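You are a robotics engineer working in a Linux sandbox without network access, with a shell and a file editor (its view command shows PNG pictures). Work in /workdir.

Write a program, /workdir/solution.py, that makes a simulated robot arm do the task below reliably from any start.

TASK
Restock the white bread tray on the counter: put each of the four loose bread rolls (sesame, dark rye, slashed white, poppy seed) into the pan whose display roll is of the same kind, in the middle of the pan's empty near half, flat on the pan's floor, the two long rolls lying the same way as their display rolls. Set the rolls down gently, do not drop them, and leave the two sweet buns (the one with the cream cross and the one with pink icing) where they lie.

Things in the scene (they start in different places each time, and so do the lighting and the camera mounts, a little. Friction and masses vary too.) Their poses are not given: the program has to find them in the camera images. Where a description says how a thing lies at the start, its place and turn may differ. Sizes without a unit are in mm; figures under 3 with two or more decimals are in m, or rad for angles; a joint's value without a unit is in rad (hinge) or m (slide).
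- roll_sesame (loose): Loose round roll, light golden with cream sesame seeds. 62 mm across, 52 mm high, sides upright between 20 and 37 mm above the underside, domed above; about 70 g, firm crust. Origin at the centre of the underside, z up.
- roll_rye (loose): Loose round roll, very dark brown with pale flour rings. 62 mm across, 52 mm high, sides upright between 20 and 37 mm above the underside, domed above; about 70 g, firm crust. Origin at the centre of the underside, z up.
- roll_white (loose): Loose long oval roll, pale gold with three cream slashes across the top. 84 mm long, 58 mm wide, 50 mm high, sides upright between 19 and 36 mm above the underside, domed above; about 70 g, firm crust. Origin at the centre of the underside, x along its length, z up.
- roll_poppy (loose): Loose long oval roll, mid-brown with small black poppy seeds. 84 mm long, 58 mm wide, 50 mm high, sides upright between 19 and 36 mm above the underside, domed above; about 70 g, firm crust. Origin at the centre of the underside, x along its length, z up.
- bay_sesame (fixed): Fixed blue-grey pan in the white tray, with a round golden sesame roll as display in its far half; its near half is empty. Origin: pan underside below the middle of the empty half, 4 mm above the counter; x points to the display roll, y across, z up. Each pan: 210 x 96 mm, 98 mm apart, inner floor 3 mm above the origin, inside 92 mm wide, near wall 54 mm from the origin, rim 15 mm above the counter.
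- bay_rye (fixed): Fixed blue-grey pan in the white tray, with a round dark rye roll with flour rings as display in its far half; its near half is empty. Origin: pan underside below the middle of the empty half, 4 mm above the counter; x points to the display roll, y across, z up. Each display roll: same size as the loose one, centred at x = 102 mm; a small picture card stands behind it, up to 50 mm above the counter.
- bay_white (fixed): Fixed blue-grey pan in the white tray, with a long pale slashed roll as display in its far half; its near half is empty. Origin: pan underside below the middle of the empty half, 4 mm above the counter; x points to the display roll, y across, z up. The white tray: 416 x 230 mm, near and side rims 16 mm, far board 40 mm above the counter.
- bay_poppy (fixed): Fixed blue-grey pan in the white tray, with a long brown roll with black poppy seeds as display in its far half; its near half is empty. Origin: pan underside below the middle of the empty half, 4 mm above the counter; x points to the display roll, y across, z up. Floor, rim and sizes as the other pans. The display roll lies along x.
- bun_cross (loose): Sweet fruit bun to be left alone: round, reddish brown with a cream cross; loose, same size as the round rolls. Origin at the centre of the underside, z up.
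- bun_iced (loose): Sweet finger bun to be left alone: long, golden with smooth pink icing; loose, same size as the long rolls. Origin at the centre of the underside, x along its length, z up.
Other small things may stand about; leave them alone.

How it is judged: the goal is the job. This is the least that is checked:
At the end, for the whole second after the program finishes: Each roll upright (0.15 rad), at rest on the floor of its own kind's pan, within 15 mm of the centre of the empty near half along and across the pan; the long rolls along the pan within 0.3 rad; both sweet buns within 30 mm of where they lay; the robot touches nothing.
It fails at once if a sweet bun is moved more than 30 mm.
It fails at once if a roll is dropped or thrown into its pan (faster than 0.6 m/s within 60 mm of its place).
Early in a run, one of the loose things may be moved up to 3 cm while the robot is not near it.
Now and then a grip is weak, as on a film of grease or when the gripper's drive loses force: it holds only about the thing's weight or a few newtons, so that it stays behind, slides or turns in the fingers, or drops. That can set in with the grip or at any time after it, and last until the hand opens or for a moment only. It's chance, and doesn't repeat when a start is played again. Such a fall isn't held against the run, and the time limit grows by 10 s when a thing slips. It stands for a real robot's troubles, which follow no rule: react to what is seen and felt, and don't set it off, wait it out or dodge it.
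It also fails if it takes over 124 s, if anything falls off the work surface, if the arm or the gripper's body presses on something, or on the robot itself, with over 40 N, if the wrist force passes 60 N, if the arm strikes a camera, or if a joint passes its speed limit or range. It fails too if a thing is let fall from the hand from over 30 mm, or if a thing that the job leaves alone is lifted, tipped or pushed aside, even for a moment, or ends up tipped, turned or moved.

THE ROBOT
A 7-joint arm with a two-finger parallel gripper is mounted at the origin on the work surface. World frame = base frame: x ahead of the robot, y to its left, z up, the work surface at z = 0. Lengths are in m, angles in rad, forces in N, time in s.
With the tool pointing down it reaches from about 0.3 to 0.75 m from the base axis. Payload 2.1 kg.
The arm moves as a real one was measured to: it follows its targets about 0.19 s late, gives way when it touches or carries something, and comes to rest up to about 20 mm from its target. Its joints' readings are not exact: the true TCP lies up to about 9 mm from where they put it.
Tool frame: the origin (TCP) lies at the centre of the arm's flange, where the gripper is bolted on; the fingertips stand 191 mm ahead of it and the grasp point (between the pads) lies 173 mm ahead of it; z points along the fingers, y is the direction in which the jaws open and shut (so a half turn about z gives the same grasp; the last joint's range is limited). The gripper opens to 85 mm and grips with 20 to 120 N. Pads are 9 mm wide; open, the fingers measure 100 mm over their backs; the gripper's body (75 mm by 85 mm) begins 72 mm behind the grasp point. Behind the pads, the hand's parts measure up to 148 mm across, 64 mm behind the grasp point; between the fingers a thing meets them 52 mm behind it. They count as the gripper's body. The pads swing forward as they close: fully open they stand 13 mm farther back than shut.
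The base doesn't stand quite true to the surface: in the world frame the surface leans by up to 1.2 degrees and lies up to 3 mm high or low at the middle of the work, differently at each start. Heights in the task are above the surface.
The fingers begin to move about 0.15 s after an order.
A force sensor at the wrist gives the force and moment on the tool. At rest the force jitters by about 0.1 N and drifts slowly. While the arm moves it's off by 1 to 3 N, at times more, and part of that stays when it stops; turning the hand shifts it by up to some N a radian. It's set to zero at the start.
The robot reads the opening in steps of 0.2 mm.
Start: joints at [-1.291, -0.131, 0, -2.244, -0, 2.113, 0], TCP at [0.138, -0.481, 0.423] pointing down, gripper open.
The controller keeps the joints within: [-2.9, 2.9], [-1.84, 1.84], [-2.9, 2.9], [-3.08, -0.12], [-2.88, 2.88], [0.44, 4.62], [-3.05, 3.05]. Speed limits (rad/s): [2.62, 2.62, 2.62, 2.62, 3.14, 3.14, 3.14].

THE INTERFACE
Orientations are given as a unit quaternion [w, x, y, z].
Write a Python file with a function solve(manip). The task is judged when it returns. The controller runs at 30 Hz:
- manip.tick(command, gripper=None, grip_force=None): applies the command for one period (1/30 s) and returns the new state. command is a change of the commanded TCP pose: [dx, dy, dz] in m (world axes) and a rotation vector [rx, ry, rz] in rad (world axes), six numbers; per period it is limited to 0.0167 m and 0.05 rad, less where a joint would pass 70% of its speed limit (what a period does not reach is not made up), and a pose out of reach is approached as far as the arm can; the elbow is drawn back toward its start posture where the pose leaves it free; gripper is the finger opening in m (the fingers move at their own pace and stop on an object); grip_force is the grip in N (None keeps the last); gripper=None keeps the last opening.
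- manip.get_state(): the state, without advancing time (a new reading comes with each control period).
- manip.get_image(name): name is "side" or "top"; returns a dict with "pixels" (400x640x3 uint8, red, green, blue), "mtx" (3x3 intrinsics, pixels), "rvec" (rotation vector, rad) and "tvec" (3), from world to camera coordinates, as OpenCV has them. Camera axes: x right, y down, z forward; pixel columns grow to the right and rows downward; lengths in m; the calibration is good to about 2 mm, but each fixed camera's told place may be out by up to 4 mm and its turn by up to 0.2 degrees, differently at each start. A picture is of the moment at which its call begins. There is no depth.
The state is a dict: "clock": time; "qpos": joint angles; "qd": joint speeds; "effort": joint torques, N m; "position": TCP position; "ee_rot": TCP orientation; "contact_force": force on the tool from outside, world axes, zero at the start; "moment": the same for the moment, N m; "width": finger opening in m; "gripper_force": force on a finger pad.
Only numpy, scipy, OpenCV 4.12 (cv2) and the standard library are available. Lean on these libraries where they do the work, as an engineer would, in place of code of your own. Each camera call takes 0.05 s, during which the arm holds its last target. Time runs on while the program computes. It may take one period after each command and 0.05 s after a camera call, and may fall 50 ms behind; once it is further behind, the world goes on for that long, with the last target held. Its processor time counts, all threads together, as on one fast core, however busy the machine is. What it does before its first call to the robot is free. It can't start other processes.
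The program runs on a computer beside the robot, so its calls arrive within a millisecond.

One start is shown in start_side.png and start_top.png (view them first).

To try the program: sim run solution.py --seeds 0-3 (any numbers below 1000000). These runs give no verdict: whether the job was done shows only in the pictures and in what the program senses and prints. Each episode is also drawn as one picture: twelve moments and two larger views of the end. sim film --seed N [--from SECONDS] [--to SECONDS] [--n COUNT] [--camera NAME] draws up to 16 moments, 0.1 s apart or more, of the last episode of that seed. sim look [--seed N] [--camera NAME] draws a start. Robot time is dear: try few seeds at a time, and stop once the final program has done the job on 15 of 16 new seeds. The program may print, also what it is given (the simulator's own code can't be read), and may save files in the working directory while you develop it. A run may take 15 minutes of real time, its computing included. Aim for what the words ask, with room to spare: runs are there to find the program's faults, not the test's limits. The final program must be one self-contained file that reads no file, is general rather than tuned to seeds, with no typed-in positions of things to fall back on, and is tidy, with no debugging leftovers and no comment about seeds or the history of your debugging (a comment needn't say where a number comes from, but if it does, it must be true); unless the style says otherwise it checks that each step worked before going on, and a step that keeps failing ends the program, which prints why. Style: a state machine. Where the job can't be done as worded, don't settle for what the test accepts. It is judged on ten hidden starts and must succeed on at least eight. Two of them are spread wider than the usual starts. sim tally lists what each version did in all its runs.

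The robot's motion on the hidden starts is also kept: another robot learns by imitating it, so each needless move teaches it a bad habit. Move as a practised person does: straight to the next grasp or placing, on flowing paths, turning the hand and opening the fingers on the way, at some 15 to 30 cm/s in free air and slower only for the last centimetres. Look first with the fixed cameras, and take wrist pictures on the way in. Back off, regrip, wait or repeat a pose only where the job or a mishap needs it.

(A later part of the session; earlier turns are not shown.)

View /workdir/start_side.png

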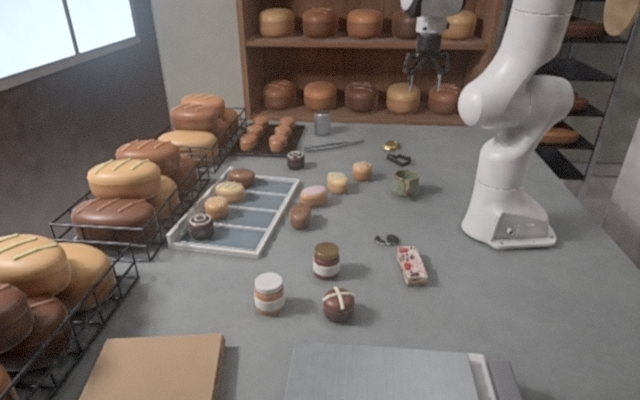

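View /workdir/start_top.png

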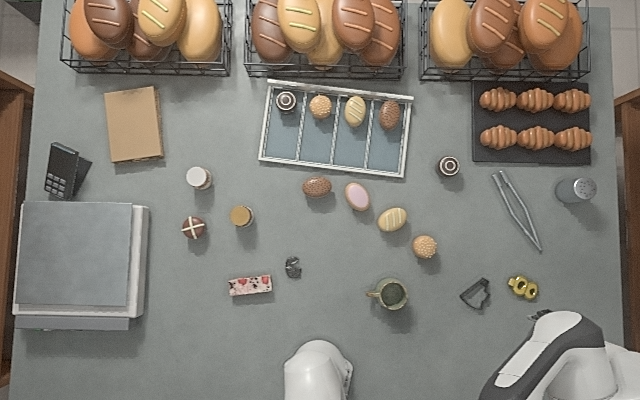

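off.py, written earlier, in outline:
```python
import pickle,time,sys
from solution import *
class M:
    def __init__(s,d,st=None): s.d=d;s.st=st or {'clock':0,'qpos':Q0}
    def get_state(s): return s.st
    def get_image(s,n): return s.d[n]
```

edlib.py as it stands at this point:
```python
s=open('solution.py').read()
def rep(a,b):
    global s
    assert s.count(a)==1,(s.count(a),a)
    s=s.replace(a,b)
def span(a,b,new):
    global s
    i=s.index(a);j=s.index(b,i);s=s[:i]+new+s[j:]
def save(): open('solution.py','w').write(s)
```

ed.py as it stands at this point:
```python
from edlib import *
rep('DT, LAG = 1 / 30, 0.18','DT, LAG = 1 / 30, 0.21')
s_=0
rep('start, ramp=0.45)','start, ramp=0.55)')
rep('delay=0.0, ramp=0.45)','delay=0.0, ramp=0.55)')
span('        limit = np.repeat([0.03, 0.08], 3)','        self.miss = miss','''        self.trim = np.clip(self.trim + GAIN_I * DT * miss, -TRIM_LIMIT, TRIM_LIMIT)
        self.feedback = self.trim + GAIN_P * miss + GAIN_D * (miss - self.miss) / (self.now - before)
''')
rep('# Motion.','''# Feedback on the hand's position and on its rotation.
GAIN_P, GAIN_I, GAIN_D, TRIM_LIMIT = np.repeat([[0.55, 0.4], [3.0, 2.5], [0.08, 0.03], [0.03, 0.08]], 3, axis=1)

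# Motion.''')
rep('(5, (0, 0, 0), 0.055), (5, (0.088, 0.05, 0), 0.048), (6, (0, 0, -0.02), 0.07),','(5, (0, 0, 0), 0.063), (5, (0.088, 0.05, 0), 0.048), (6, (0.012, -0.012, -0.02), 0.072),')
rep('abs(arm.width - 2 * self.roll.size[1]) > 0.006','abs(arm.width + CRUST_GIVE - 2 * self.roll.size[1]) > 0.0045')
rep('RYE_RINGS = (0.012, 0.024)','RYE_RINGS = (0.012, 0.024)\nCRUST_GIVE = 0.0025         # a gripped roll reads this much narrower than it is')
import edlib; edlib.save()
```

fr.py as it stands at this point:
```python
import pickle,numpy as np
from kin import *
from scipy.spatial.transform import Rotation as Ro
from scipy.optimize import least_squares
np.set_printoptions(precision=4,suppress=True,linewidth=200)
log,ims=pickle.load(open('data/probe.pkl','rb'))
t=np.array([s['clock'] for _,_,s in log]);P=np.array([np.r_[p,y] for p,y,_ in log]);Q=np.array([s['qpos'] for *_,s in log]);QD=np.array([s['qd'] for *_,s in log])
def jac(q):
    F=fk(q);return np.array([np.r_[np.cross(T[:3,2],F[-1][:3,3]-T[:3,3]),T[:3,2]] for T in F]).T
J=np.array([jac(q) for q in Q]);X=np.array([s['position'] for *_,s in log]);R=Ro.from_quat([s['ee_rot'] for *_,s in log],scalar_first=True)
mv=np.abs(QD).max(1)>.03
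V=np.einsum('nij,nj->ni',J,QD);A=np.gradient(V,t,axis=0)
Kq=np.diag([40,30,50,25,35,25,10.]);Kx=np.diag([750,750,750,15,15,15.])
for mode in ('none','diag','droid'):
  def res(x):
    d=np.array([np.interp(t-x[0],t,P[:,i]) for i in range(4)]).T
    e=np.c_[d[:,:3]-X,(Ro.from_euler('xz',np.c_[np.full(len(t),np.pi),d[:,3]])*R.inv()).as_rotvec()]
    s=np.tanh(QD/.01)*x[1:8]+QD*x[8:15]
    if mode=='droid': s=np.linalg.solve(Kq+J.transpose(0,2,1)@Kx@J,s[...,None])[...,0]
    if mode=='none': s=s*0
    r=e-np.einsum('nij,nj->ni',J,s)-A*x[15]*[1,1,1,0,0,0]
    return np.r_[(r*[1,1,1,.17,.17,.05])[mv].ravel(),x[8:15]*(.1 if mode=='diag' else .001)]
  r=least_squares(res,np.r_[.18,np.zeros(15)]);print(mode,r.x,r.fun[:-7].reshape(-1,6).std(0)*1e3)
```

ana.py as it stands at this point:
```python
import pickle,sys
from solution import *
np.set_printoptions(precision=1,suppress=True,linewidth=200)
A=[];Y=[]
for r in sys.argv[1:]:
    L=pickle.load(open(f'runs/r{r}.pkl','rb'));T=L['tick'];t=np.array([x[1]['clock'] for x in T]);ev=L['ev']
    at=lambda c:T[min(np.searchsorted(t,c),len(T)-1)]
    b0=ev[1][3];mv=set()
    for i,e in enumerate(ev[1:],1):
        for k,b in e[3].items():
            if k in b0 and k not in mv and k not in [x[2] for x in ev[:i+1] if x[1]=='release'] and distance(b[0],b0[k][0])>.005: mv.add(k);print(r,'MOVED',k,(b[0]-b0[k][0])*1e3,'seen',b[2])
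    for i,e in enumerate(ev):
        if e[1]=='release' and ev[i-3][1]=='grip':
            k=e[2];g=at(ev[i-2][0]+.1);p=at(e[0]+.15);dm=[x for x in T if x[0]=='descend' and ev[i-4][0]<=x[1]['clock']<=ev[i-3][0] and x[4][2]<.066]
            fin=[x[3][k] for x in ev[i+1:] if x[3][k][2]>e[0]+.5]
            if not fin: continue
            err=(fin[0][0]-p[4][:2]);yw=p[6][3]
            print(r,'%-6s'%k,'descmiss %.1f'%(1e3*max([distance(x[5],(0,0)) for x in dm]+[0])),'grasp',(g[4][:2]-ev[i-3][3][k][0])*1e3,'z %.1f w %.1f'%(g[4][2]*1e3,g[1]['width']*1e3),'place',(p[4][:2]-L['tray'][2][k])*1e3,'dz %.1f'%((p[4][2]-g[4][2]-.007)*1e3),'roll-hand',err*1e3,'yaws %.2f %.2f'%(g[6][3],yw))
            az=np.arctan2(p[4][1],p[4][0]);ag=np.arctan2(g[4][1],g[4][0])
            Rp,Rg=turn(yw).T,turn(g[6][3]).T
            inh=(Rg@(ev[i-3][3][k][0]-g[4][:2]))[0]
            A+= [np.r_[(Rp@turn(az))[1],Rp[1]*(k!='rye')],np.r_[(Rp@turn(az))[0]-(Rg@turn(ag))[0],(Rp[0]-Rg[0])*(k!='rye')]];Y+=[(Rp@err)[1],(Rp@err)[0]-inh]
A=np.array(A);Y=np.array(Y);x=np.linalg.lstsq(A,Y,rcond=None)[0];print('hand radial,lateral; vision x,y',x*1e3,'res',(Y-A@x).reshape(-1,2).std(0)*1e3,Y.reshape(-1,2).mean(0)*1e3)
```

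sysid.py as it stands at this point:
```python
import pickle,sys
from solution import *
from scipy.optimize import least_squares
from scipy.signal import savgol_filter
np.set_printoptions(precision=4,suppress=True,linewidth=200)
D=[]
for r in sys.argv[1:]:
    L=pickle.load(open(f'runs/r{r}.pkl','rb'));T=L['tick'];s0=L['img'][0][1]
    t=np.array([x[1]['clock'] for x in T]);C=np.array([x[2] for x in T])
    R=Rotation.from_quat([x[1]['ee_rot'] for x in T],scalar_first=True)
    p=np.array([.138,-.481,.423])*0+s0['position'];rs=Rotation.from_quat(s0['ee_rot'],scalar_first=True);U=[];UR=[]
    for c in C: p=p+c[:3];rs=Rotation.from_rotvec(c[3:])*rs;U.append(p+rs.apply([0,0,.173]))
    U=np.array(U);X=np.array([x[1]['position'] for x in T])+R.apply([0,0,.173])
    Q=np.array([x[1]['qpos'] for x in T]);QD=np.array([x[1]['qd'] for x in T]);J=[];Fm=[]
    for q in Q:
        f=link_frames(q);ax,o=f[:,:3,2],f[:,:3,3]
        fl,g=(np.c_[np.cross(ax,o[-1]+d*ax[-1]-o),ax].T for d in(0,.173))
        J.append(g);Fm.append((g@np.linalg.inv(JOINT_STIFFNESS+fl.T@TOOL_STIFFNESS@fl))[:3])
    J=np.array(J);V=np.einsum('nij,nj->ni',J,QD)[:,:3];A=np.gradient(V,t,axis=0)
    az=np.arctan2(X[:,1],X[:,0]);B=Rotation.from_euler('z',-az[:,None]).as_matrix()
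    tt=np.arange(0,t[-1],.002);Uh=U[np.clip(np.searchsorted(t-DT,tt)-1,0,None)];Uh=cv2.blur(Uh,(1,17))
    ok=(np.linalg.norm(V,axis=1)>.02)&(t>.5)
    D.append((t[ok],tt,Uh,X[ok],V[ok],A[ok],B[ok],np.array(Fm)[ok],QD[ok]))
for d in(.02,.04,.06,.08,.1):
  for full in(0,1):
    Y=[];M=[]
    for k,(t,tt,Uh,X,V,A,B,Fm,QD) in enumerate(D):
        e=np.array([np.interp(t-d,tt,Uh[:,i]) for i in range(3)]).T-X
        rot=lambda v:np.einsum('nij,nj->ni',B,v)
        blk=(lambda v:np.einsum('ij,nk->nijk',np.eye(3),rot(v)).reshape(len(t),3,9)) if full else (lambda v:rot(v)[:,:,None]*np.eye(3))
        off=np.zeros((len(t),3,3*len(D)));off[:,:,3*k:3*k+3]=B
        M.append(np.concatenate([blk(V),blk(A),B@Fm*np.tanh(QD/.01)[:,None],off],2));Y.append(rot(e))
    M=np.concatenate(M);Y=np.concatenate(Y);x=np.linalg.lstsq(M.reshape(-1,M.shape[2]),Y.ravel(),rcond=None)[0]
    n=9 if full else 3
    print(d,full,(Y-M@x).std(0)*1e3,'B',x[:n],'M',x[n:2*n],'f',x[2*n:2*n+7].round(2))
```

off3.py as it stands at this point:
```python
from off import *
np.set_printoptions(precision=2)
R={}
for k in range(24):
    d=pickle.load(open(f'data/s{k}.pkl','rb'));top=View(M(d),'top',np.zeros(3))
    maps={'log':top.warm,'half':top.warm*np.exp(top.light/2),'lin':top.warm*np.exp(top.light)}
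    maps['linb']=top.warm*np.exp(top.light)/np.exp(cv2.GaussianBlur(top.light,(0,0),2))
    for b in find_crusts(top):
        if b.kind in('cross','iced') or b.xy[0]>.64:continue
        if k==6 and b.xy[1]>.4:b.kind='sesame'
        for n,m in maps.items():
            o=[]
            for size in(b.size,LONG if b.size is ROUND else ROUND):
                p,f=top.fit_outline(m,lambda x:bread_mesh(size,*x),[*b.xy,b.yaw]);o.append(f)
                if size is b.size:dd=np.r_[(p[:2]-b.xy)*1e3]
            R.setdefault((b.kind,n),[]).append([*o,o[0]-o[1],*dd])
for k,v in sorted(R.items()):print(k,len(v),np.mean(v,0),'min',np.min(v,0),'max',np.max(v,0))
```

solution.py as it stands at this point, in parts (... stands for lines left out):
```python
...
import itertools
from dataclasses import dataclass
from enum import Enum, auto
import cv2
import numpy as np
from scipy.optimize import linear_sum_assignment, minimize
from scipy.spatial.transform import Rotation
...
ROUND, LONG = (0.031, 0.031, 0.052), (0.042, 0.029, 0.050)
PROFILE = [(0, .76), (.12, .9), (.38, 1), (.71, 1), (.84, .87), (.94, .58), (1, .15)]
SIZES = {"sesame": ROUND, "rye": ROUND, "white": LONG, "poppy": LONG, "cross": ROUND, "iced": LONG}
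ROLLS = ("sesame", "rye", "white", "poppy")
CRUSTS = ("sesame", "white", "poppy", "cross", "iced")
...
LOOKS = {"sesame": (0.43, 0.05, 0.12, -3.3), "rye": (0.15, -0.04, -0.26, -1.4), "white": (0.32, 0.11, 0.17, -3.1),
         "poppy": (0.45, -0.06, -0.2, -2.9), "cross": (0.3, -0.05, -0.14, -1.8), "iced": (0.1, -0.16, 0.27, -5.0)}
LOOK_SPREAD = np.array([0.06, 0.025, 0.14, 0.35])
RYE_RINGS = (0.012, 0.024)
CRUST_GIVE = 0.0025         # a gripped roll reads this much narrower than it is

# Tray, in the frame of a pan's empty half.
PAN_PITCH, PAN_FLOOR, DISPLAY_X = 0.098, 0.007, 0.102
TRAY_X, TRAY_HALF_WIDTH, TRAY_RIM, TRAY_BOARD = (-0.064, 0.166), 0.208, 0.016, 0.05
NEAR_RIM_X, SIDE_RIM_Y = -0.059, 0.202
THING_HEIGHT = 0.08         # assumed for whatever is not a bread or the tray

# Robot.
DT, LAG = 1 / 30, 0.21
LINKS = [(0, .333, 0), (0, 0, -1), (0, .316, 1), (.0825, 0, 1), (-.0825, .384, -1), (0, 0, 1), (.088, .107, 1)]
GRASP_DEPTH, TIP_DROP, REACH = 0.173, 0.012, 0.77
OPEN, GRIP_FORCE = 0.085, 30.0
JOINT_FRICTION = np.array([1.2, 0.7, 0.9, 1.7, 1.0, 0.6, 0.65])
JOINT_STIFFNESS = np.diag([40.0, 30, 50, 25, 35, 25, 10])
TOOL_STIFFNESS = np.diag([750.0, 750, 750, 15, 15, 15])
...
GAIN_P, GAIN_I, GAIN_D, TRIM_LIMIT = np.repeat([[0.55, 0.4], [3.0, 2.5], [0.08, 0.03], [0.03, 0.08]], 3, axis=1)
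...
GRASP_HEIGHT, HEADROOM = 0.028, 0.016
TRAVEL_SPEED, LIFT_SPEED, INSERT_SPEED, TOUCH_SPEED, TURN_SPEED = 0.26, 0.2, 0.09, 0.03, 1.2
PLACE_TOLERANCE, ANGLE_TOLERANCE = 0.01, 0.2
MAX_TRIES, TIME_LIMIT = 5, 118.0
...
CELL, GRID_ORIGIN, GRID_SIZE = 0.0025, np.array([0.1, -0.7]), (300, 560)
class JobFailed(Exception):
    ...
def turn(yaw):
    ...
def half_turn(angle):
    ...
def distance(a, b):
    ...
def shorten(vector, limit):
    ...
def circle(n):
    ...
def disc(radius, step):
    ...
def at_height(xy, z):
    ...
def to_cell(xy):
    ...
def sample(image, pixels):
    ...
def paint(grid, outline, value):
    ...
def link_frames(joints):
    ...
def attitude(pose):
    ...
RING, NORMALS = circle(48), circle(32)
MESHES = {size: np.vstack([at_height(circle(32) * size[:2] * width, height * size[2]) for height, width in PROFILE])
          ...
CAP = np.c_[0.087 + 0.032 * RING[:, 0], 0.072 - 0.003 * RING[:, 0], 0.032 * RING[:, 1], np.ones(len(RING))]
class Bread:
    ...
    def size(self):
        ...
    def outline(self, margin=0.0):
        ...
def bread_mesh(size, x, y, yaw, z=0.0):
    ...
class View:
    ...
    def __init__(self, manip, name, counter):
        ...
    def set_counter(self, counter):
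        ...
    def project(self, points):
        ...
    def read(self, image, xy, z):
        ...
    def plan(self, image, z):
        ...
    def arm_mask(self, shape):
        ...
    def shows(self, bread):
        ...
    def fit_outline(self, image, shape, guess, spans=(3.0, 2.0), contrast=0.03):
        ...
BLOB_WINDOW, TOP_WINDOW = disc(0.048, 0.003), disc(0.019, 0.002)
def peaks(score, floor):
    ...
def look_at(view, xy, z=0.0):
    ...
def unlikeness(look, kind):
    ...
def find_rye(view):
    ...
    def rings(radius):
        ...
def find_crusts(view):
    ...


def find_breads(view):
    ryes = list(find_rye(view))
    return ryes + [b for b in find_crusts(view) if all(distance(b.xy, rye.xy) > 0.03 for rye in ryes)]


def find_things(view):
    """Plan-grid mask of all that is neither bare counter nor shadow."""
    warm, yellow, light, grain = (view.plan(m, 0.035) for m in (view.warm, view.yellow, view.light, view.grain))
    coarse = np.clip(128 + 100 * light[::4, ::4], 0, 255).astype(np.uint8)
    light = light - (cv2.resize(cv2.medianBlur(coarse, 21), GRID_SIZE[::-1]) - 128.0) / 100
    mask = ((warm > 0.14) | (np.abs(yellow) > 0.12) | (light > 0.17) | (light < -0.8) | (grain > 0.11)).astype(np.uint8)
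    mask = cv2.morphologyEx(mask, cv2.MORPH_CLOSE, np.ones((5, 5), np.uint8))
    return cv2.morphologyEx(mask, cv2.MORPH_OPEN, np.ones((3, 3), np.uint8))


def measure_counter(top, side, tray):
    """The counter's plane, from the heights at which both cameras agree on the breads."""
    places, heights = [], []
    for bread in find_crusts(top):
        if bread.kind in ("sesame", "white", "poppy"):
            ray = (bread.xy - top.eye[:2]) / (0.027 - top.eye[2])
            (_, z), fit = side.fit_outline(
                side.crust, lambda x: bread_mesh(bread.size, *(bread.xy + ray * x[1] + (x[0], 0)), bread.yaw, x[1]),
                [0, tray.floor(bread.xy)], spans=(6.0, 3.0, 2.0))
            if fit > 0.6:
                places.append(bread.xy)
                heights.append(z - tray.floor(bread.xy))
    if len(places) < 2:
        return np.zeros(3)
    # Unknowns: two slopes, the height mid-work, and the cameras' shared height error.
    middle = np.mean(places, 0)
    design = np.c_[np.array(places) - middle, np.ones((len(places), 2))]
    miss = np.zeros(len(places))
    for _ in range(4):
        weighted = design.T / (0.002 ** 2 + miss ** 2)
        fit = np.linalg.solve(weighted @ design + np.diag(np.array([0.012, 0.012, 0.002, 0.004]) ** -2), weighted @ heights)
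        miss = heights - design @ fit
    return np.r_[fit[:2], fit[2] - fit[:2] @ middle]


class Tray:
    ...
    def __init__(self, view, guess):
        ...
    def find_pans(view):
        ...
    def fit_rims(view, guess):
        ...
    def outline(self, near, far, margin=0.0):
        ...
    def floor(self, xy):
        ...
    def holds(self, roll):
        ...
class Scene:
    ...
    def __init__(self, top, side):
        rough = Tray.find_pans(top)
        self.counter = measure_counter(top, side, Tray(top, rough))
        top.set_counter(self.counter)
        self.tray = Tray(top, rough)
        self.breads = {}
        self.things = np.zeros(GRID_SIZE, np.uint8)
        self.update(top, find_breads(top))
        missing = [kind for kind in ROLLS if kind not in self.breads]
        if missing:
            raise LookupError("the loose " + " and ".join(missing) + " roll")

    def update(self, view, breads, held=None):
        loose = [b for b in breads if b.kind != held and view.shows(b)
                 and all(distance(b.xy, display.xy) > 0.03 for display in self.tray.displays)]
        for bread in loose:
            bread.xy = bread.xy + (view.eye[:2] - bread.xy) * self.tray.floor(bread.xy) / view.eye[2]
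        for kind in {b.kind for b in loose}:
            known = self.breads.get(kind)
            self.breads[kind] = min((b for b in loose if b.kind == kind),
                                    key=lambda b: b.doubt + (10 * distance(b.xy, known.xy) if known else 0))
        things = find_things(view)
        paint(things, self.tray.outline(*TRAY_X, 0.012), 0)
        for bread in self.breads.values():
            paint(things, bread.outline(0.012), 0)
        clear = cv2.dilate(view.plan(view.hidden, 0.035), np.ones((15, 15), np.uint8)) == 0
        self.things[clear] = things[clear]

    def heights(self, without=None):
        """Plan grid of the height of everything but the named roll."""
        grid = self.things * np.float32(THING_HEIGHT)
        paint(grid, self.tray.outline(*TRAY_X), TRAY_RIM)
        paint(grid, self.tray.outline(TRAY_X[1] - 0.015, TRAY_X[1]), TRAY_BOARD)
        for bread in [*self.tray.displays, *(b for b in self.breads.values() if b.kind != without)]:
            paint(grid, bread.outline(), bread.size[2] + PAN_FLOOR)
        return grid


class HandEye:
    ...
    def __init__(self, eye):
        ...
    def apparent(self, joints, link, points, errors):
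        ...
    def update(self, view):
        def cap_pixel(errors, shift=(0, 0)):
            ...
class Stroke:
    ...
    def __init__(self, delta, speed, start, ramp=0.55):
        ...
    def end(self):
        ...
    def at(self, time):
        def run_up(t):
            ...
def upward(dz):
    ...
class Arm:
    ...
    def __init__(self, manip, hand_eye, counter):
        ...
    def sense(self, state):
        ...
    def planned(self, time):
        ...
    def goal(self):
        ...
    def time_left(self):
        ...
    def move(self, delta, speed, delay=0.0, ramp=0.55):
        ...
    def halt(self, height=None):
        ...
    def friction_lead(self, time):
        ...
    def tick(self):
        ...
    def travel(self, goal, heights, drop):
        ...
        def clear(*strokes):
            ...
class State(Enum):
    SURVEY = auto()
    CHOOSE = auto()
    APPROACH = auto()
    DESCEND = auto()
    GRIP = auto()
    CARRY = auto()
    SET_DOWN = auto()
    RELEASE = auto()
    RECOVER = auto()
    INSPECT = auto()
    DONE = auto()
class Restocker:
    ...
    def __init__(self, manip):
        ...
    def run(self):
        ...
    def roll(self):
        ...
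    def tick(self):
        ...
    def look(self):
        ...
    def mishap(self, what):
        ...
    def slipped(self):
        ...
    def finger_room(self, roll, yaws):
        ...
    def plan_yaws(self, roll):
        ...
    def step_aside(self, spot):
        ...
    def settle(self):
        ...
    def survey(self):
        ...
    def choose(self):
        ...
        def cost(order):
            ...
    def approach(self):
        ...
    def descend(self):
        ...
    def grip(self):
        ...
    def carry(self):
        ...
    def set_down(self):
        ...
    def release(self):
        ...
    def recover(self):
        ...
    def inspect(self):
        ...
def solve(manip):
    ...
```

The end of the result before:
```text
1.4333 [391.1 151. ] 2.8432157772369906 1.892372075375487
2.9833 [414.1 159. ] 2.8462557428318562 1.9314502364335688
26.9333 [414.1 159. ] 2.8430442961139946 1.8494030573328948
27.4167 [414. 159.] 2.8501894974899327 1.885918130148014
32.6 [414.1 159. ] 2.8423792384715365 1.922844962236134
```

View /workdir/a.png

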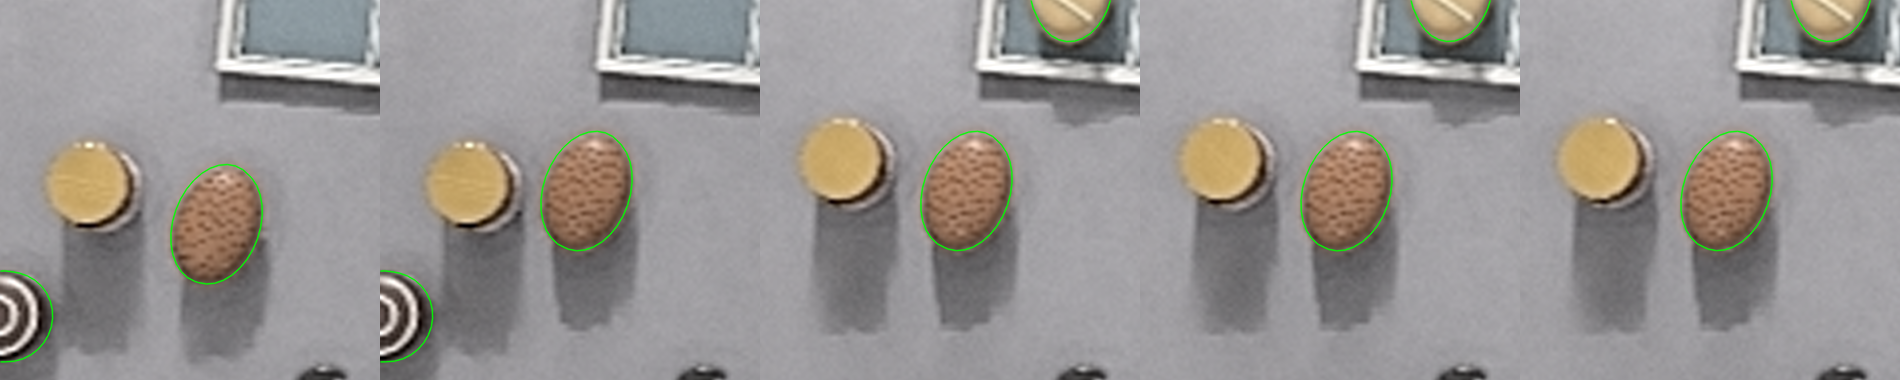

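```bash
cd /workdir; python3 - <<'E'
from off import *
ims=pickle.load(open('data/probe.pkl','rb'))[1]
def rect(s,sh,ax):
    T=link_frames(s['qpos'])[-1];v=View(M({'side':sh},s),'side',np.zeros(3))
    Z,Y=np.mgrid[.05:.2:.00025,-.09:.09:.00025];P=np.zeros((*Z.shape,3));P[...,ax]=Y;P[...,2]=Z
    a=cv2.remap(sh['pixels'],v.project(P@T[:3,:3].T+T[:3,3]).astype('f4'),None,cv2.INTER_CUBIC)[:,:,::-1]
    a=(255*(a/255.)**.6).astype('u1').copy()
    for z in range(60,200,10):
        for y in range(-80,90,10):cv2.circle(a,((y+90)*4,(z-50)*4),1,(0,255,0) if y%50 and z%50 else (0,0,255),-1)
    cv2.putText(a,'w %.0f'%(s['width']*1e3),(5,20),0,.6,(0,0,255));return a[:600,:720]
O=[rect(ims[6][0],ims[6][2],1),rect(ims[7][0],ims[7][2],0)]
for f in('data/pr_0.pkl','data/pr_1.pkl'):
    n,s,sh=pickle.load(open(f,'rb'))[1][-1];O.append(rect(s,sh,1))
cv2.imwrite('a.png',np.vstack([np.hstack(O[:2]),np.hstack(O[2:])]))
E
```

View /workdir/a.png

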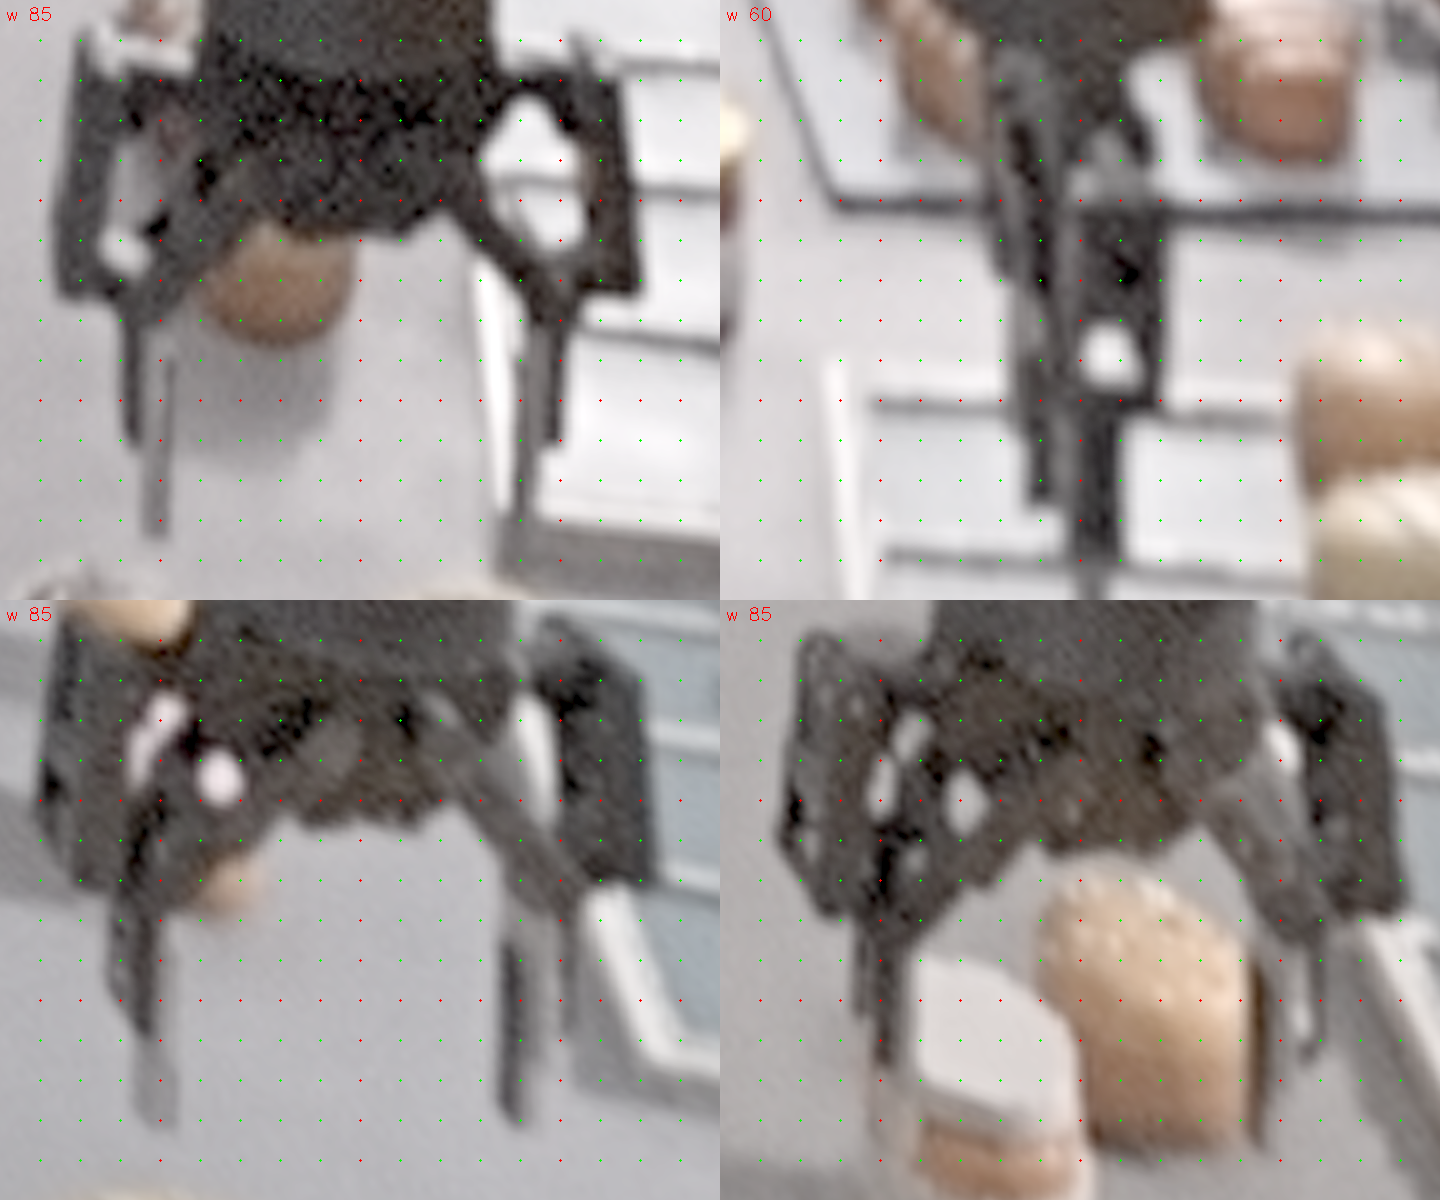

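```bash
cd /workdir; cat > capcal.py <<'E'
from off import *
import solution as S
from scipy.optimize import least_squares
np.set_printoptions(precision=2)
D=[]
for r in sys.argv[1:]:
    L=pickle.load(open(f'runs/r{r}.pkl','rb'));T=L['tick'];t=np.array([x[1]['clock'] for x in T]);ev=L['ev'];obs=[]
    at=lambda c:T[min(np.searchsorted(t,c),len(T)-1)]
    for n,s,sh in L['img']:
        if n!='top' or s['clock']<.2:continue
        v=View(M({n:sh},s),n,np.zeros(3));rim=(CAP@link_frames(v.joints)[5].T)[:,:3]
        x,f=v.fit_outline(-v.light,lambda x:rim+(*x,0),[0,0],(7.,3.,2.),.15)
        if f>.7:obs.append((s['clock'],s['qpos'],v.project(rim.mean(0)+(*x,0))))
    P=[]
    for i,e in enumerate(ev):
        if e[1]=='release' and ev[i-3][1]=='grip':
            k=e[2];g=at(ev[i-2][0]+.1);p=at(e[0]+.15);fin=[x[3][k][0] for x in ev[i+1:] if x[3][k][2]>e[0]+.5]
            if fin:P.append((k,g[1]['qpos'],g[6][3],ev[i-3][3][k][0],p[1]['qpos'],p[6][3],fin[0]))
    D.append((v.camera,v.eye,obs,P))
def res(c,sig=(.003,.0025,.002),show=0):
    out=[];cr=[]
    for cam,eye,obs,P in D:
        he=HandEye(eye)
        def px(e):
            p=np.array([cam@np.r_[he.apparent(q,5,np.r_[c[:3],1],e),1] for _,q,_ in obs]);return (p[:,:2]/p[:,2:]).ravel()
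        z=np.ravel([o[2] for o in obs]);p0=px(np.zeros(13));J=np.stack([(px(1e-5*d)-p0)/1e-5 for d in np.eye(13)],1)
        sg=np.repeat(sig,[7,3,3]);e=np.linalg.solve(J.T@J/.36+np.diag(sg**-2),J.T@(z-p0)/.36)
        if show:print((p0-z).reshape(-1,2).mean(0),(z-p0-J@e).std(),e*1e3)
        cr.append(e/sg)
        H=lambda q:he.apparent(q,6,np.array([0,0,.173,1]),e)[:2]
        for k,qg,yg,r0,qp,yp,r1 in P:
            o=(r1-c[3:5]*(k!='rye')-H(qp))@turn(yp);o[0]-=((r0-c[3:5]*(k!='rye')-H(qg))@turn(yg))[0];out.append(o*1e3)
    if show:print(np.mean(out,0),np.std(out,0),np.abs(out).max(0))
    return np.r_[np.ravel(out),np.ravel(cr)]
c0=np.r_[CAP.mean(0)[:3],0,0];res(c0,show=1)
r=least_squares(res,c0,x_scale=1e-3,diff_step=None);print(r.x*1e3);res(r.x,show=1)
E
OMP_NUM_THREADS=1 python3 capcal.py 0 1 2 3 4 5 6 7
cat > inv.py <<'E'
import pickle,sys
from solution import *
from scipy.interpolate import UnivariateSpline
from scipy.signal import savgol_filter as sg
np.set_printoptions(precision=4,suppress=True,linewidth=200)
lag=.19;Y=[];MM=[];n=len(sys.argv)-1
for k,r in enumerate(sys.argv[1:]):
    L=pickle.load(open(f'runs/r{r}.pkl','rb'));T=L['tick'];s0=L['img'][0][1]
    t=np.array([x[1]['clock'] for x in T]);R=Rotation.from_quat([x[1]['ee_rot'] for x in T],scalar_first=True)
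    p=s0['position'];rs=Rotation.from_quat(s0['ee_rot'],scalar_first=True);U=[]
    for x in T: c=x[2];p=p+c[:3];rs=Rotation.from_rotvec(c[3:])*rs;U.append(p+rs.apply([0,0,.173]))
    U=np.array(U);X=np.array([x[1]['position'] for x in T])+R.apply([0,0,.173]);Q=np.array([x[1]['qpos'] for x in T])
    tt=np.arange(0,t[-1],DT/4);Uh=U[np.clip(np.searchsorted(t-DT,tt-DT/2)-1,0,None)]
    ip=lambda A,d:np.array([np.interp(tt+d,t,a) for a in A.T]).T
    sm=lambda A,d=0:cv2.GaussianBlur(A,(1,49),0,sigmaY=8) if d==0 else np.gradient(sm(A,d-1),DT/4,axis=0)
    Xs=ip(X,lag);V=sm(Xs,1);A=sm(Xs,2);e=sm(Uh-Xs);Qs=ip(Q,lag/2+DT);QD=np.gradient(Qs,DT/4,axis=0)
    Fm=[]
    for q in Qs:
        f=link_frames(q);ax,o=f[:,:3,2],f[:,:3,3]
        fl,g=(np.c_[np.cross(ax,o[-1]+d*ax[-1]-o),ax].T for d in(0,.173))
        Fm.append((g@np.linalg.inv(JOINT_STIFFNESS+fl.T@TOOL_STIFFNESS@fl))[:3])
    Fm=np.array(Fm)*sm(np.tanh(QD/.02))[:,None]
    B=Rotation.from_euler('z',-np.arctan2(Xs[:,1],Xs[:,0])[:,None]).as_matrix();rot=lambda v:np.einsum('nij,nj->ni',B,v)
    blk=lambda v:np.einsum('ij,nk->nijk',np.eye(3),rot(v)).reshape(len(tt),3,9)
    off=np.zeros((len(tt),3,3*n));off[:,:,3*k:3*k+3]=B
    ok=(np.linalg.norm(V,axis=1)>.03)&(tt>.5)
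    MM.append(np.concatenate([blk(V),blk(A),B@Fm,off,B*(Xs[:,0:1]-.5)[:,None]],2)[ok]);Y.append(rot(e)[ok])
M=np.concatenate(MM);Y=np.concatenate(Y);M2=M.reshape(-1,M.shape[2])
pr=np.zeros((7,M2.shape[1]));pr[:,18:25]=np.eye(7)*.05
x=np.linalg.lstsq(np.vstack([M2,pr]),np.r_[Y.ravel(),.05*JOINT_FRICTION],rcond=None)[0]
print(Y.std(0)*1e3,(Y-M@x).std(0)*1e3);print(x[:9].reshape(3,3));print(x[9:18].reshape(3,3));print(x[18:25],x[25:].reshape(-1,3)*1e3)
E
OMP_NUM_THREADS=1 python3 inv.py 2 3 4 5 6 7
```

```text
[ 2.02 -1.8 ] 0.14415936816743713 [ 0.78  3.27 -1.5  -3.64  1.06 -0.51  0.   -1.43  2.04 -1.94  3.16  0.99 -0.12]
[-0.21  1.39] 0.1212492098185511 [-1.3   1.95 -1.86 -1.6   0.78 -0.17  0.    2.81  0.56 -1.79  1.28 -0.91 -0.69]
[-1.32 -0.11] 0.08260319963891899 [-0.53  1.9  -1.1  -1.12  0.41 -0.08  0.    0.53 -1.03 -1.19 -0.76  0.02 -0.02]
[-0.95 -2.17] 0.11690684382405417 [-2.23  2.83 -1.25 -3.03  0.27  0.04  0.   -1.17  0.07 -3.3   0.06  1.24 -1.02]
[-0.52 -1.23] 0.10283863013209976 [-1.71  2.85 -1.75 -2.23  0.52 -0.08  0.   -0.16  0.55 -3.02  0.5   0.78 -0.88]
[-0.23  1.67] 0.17534366317686798 [-0.59  1.37 -0.38 -0.57  0.19 -0.11  0.    2.81  0.14 -1.15 -0.05 -1.18 -0.24]
[-0.7  -1.34] 0.11168313960471904 [ 0.36  1.68  0.24 -1.42  0.1   0.09  0.   -1.12 -0.51 -1.21 -1.22  0.87  0.28]
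[-1.52 -1.64] 0.10745920738032042 [ 0.4   0.8  -0.84 -3.72  0.96  0.01  0.   -1.22 -1.4  -3.07 -0.77  0.43  0.46]
[1.19 3.07] [2.71 1.29] [4.81 4.81]
[88.1  69.16  3.28  0.14 -0.18]
[ 3.69 -2.27] 0.09500494868737482 [ 1.75  1.84  2.96 -2.3  -0.97  0.03  0.   -1.75  3.57 -1.88  1.62  1.61 -0.03]
[1.49 1.1 ] 0.13246688177028837 [ 0.11  1.02  1.25 -1.59 -0.58  0.13  0.    2.15  1.63 -0.8   0.72 -0.89 -0.3 ]
[ 0.28 -0.29] 0.10615995976217527 [ 1.07  0.75  2.19 -1.75 -0.82  0.04  0.    0.25 -0.5  -0.47 -0.89  0.16  0.58]
[ 0.64 -2.3 ] 0.14184398349047572 [-0.8   2.28  1.   -3.07 -0.59  0.16  0.   -1.53  1.15 -2.93 -0.01  1.32 -0.62]
[ 1.1  -1.43] 0.1262137751240089 [-0.3   1.75  1.61 -2.59 -0.68  0.1   0.   -0.72  0.99 -2.25  0.55  0.67 -0.35]
[1.38 1.53] 0.19639422859817113 [ 1.08  0.51  2.15 -0.77 -0.73  0.01  0.    2.36  1.12 -0.53 -0.26 -1.15  0.29]
[ 0.97 -1.7 ] 0.13564394212127678 [ 2.18  0.97  2.59 -1.58 -0.83  0.2   0.   -1.64  0.42 -1.12 -1.3   0.88  0.86]
[ 0.21 -2.21] 0.10820616041079685 [ 1.96 -0.31  2.7  -3.07 -1.05  0.48  0.   -2.07 -0.99 -1.54 -0.84  0.68  1.06]
[ 0.78 -0.03] [1.45 0.83] [3.68 2.34]
[7.9278 3.0347 5.4187] [1.4609 1.9862 1.9299]
[[ 0.0363 -0.0004 -0.0105]
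 [-0.0015 -0.0162 -0.0018]
 [-0.0086 -0.0006  0.0221]]
[[-0.0016  0.0001  0.0025]
 [-0.0011  0.0023  0.0011]
 [-0.0009  0.0002  0.0036]]
[1.3617 1.633  1.0828 1.6734 0.8777 0.6985 0.8341] [[-0.834   0.6687  3.9747]
 [-1.0207  0.251   4.482 ]
 [-0.7398 -0.9957  4.1142]
 [-0.2385 -0.1953  4.3718]
 [-0.7176 -0.1898  4.2777]
 [-0.4973 -0.3456  3.7641]
 [-2.2281 -0.8905  3.1776]]
```

```bash
cd /workdir; cat > mv.py <<'E'
from off import *
for r in sys.argv[1:]:
    L=pickle.load(open(f'runs/r{r}.pkl','rb'));b0=L['ev'][1][3];last={};done=set();first=L['ev'][2][2] or L['ev'][3][2]
    for n,s,sh in L['img']:
        if n!='top' or s['clock']>9:continue
        v=View(M({n:sh},s),n,L['counter'])
        for b in find_breads(v):
            if b.kind not in b0 or not v.shows(b) or b.kind in done:continue
            d=distance(b.xy,b0[b.kind][0])
            if d<.004:last[b.kind]=(round(s['clock'],2),round(float(distance(s['position'],b.xy)),2))
            elif d<.04:print(r,b.kind,'(first)'*(b.kind==first),'old until',last.get(b.kind),'new at',round(s['clock'],2),round(float(distance(s['position'],b.xy)),2),'%.0f mm'%(d*1e3),'turn %.2f'%half_turn(b.yaw-b0[b.kind][1]));done.add(b.kind)
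    print('   ',r,first,'last seen',last.get(first))
E
OMP_NUM_THREADS=1 python3 mv.py 0 1 2 3 4 5 6 7
cat > jar.py <<'E'
from off import *
O=[]
for k in range(24):
    d=pickle.load(open(f'data/s{k}.pkl','rb'));m=M(d)
    side,top=(View(m,n,np.zeros(3)) for n in('side','top'));sc=Scene(top,side)
    h=sc.heights();n,lab,st,cen=cv2.connectedComponentsWithStats((h>.065).astype('u1'))
    a0=top.plan(d['top']['pixels'],.07)[:,:,::-1]
    for i in range(1,n):
        xy=GRID_ORIGIN+CELL*cen[i][::-1]
        if .27<xy[0]<.64 and abs(xy[1])<.44 and st[i,4]>60:
            Mx=np.array([[3,0,70-3*cen[i][0]],[0,3,70-3*cen[i][1]]]);a=cv2.warpAffine(a0,Mx,(140,140),flags=cv2.INTER_CUBIC)
            for lv,c in((.02,(255,0,0)),(.065,(0,0,255))):
                cv2.drawContours(a,cv2.findContours((cv2.warpAffine((h>lv).astype('f4'),Mx,(140,140))>.5).astype('u1'),1,1)[0],-1,c)
            O.append(a)
print(len(O));O=(O+[O[0]*0]*60)[:60]
cv2.imwrite('a.png',np.vstack([np.hstack(O[12*r:12*r+12]) for r in range(5)]))
E
cat > ed.py <<'E'
from edlib import *
import edlib
span('def find_things(view):','def measure_counter','''def find_things(view):
    """Plan grid of the heights of all that is neither bare counter nor shadow.

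    A thing whose outline allows it to be tall is taken to be a tall prism: its footprint
    is what its outline covers both at the counter's height and at that of its top.
    """
    coarse = np.clip(128 + 100 * view.light[::4, ::4], 0, 255).astype(np.uint8)
    light = view.light - (cv2.resize(cv2.medianBlur(coarse, 21), view.light.shape[::-1]) - 128.0) / 100
    mask = (view.crust > 0.17) | (np.abs(view.yellow) > 0.16) | (light > 0.15) | (light < -0.8) | (view.grain > 0.11)
    mask = cv2.morphologyEx(mask.astype(np.uint8), cv2.MORPH_CLOSE, cv2.getStructuringElement(cv2.MORPH_ELLIPSE, (5, 5)))
    cv2.drawContours(mask, [c for c in cv2.findContours(mask, cv2.RETR_LIST, cv2.CHAIN_APPROX_SIMPLE)[0]
                            if cv2.contourArea(c) < 1000], -1, 1, cv2.FILLED)
    return 255 * cv2.morphologyEx(mask, cv2.MORPH_OPEN, np.ones((2, 2), np.uint8))


''')
edlib.s=edlib.s.replace('''    return 255 * cv2.morphologyEx(mask, cv2.MORPH_OPEN, np.ones((2, 2), np.uint8))
''','''    mask *= 255
    for bread in breads:
        rim = cv2.convexHull(np.rint(view.project(bread_mesh(bread.size, *bread.xy, bread.yaw))).astype(np.int32))
        cv2.fillConvexPoly(mask, rim, 0)
        cv2.polylines(mask, [rim], True, 0, 5)
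    low, foot, head = ((view.plan(mask, z) > 127).astype(np.uint8) for z in (LOW_THING / 2, 0.004, TALL_THING - 0.008))
    tall = cv2.morphologyEx(foot & head, cv2.MORPH_OPEN, cv2.getStructuringElement(cv2.MORPH_ELLIPSE, (11, 11)))
    low[cv2.dilate(tall, cv2.getStructuringElement(cv2.MORPH_ELLIPSE, (23, 23))) > 0] = 0
    return np.maximum(tall * np.float32(TALL_THING), cv2.medianBlur(low, 3) * np.float32(LOW_THING))
''').replace('def find_things(view):','def find_things(view, breads):').replace('neither bare counter nor shadow','neither counter, shadow nor one of the breads')
rep('THING_HEIGHT = 0.08         # assumed for whatever is not a bread or the tray','TALL_THING, LOW_THING = 0.078, 0.035    # heights assumed for things that are not breads')
span('        things = find_things(view)','        clear = cv2.dilate','''        things = find_things(view, loose)
        paint(things, self.tray.outline(*TRAY_X, 0.01), 0)
''')
rep('self.things = np.zeros(GRID_SIZE, np.uint8)','self.things = np.zeros(GRID_SIZE, np.float32)')
rep('grid = self.things * np.float32(THING_HEIGHT)','grid = self.things.copy()')
edlib.save()
E
python3 ed.py; OMP_NUM_THREADS=1 python3 jar.py
```

View /workdir/a.png

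```text
0 sesame  old until (3.28, 0.23) new at 4.87 0.35 21 mm turn -0.97
    0 poppy last seen (2.83, 0.27)
1 iced  old until (0.94, 0.19) new at 1.43 0.08 16 mm turn -0.87
    1 rye last seen (1.43, 0.2)
    2 sesame last seen (1.9, 0.16)
3 sesame  old until (2.96, 0.65) new at 3.88 0.66 19 mm turn 0.43
    3 white last seen (1.41, 0.11)
4 rye  old until (1.43, 0.72) new at 3.18 0.6 24 mm turn 0.00
    4 white last seen (1.43, 0.12)
5 white (first) old until (0.94, 0.38) new at 1.43 0.28 29 mm turn 0.01
    5 white last seen (0.94, 0.38)
6 sesame  old until (3.53, 0.76) new at 4.45 0.58 20 mm turn 0.47
    6 white last seen (0.97, 0.21)
7 poppy  old until (1.43, 0.55) new at 2.98 0.49 24 mm turn 0.00
    7 white last seen (1.43, 0.18)
49
```

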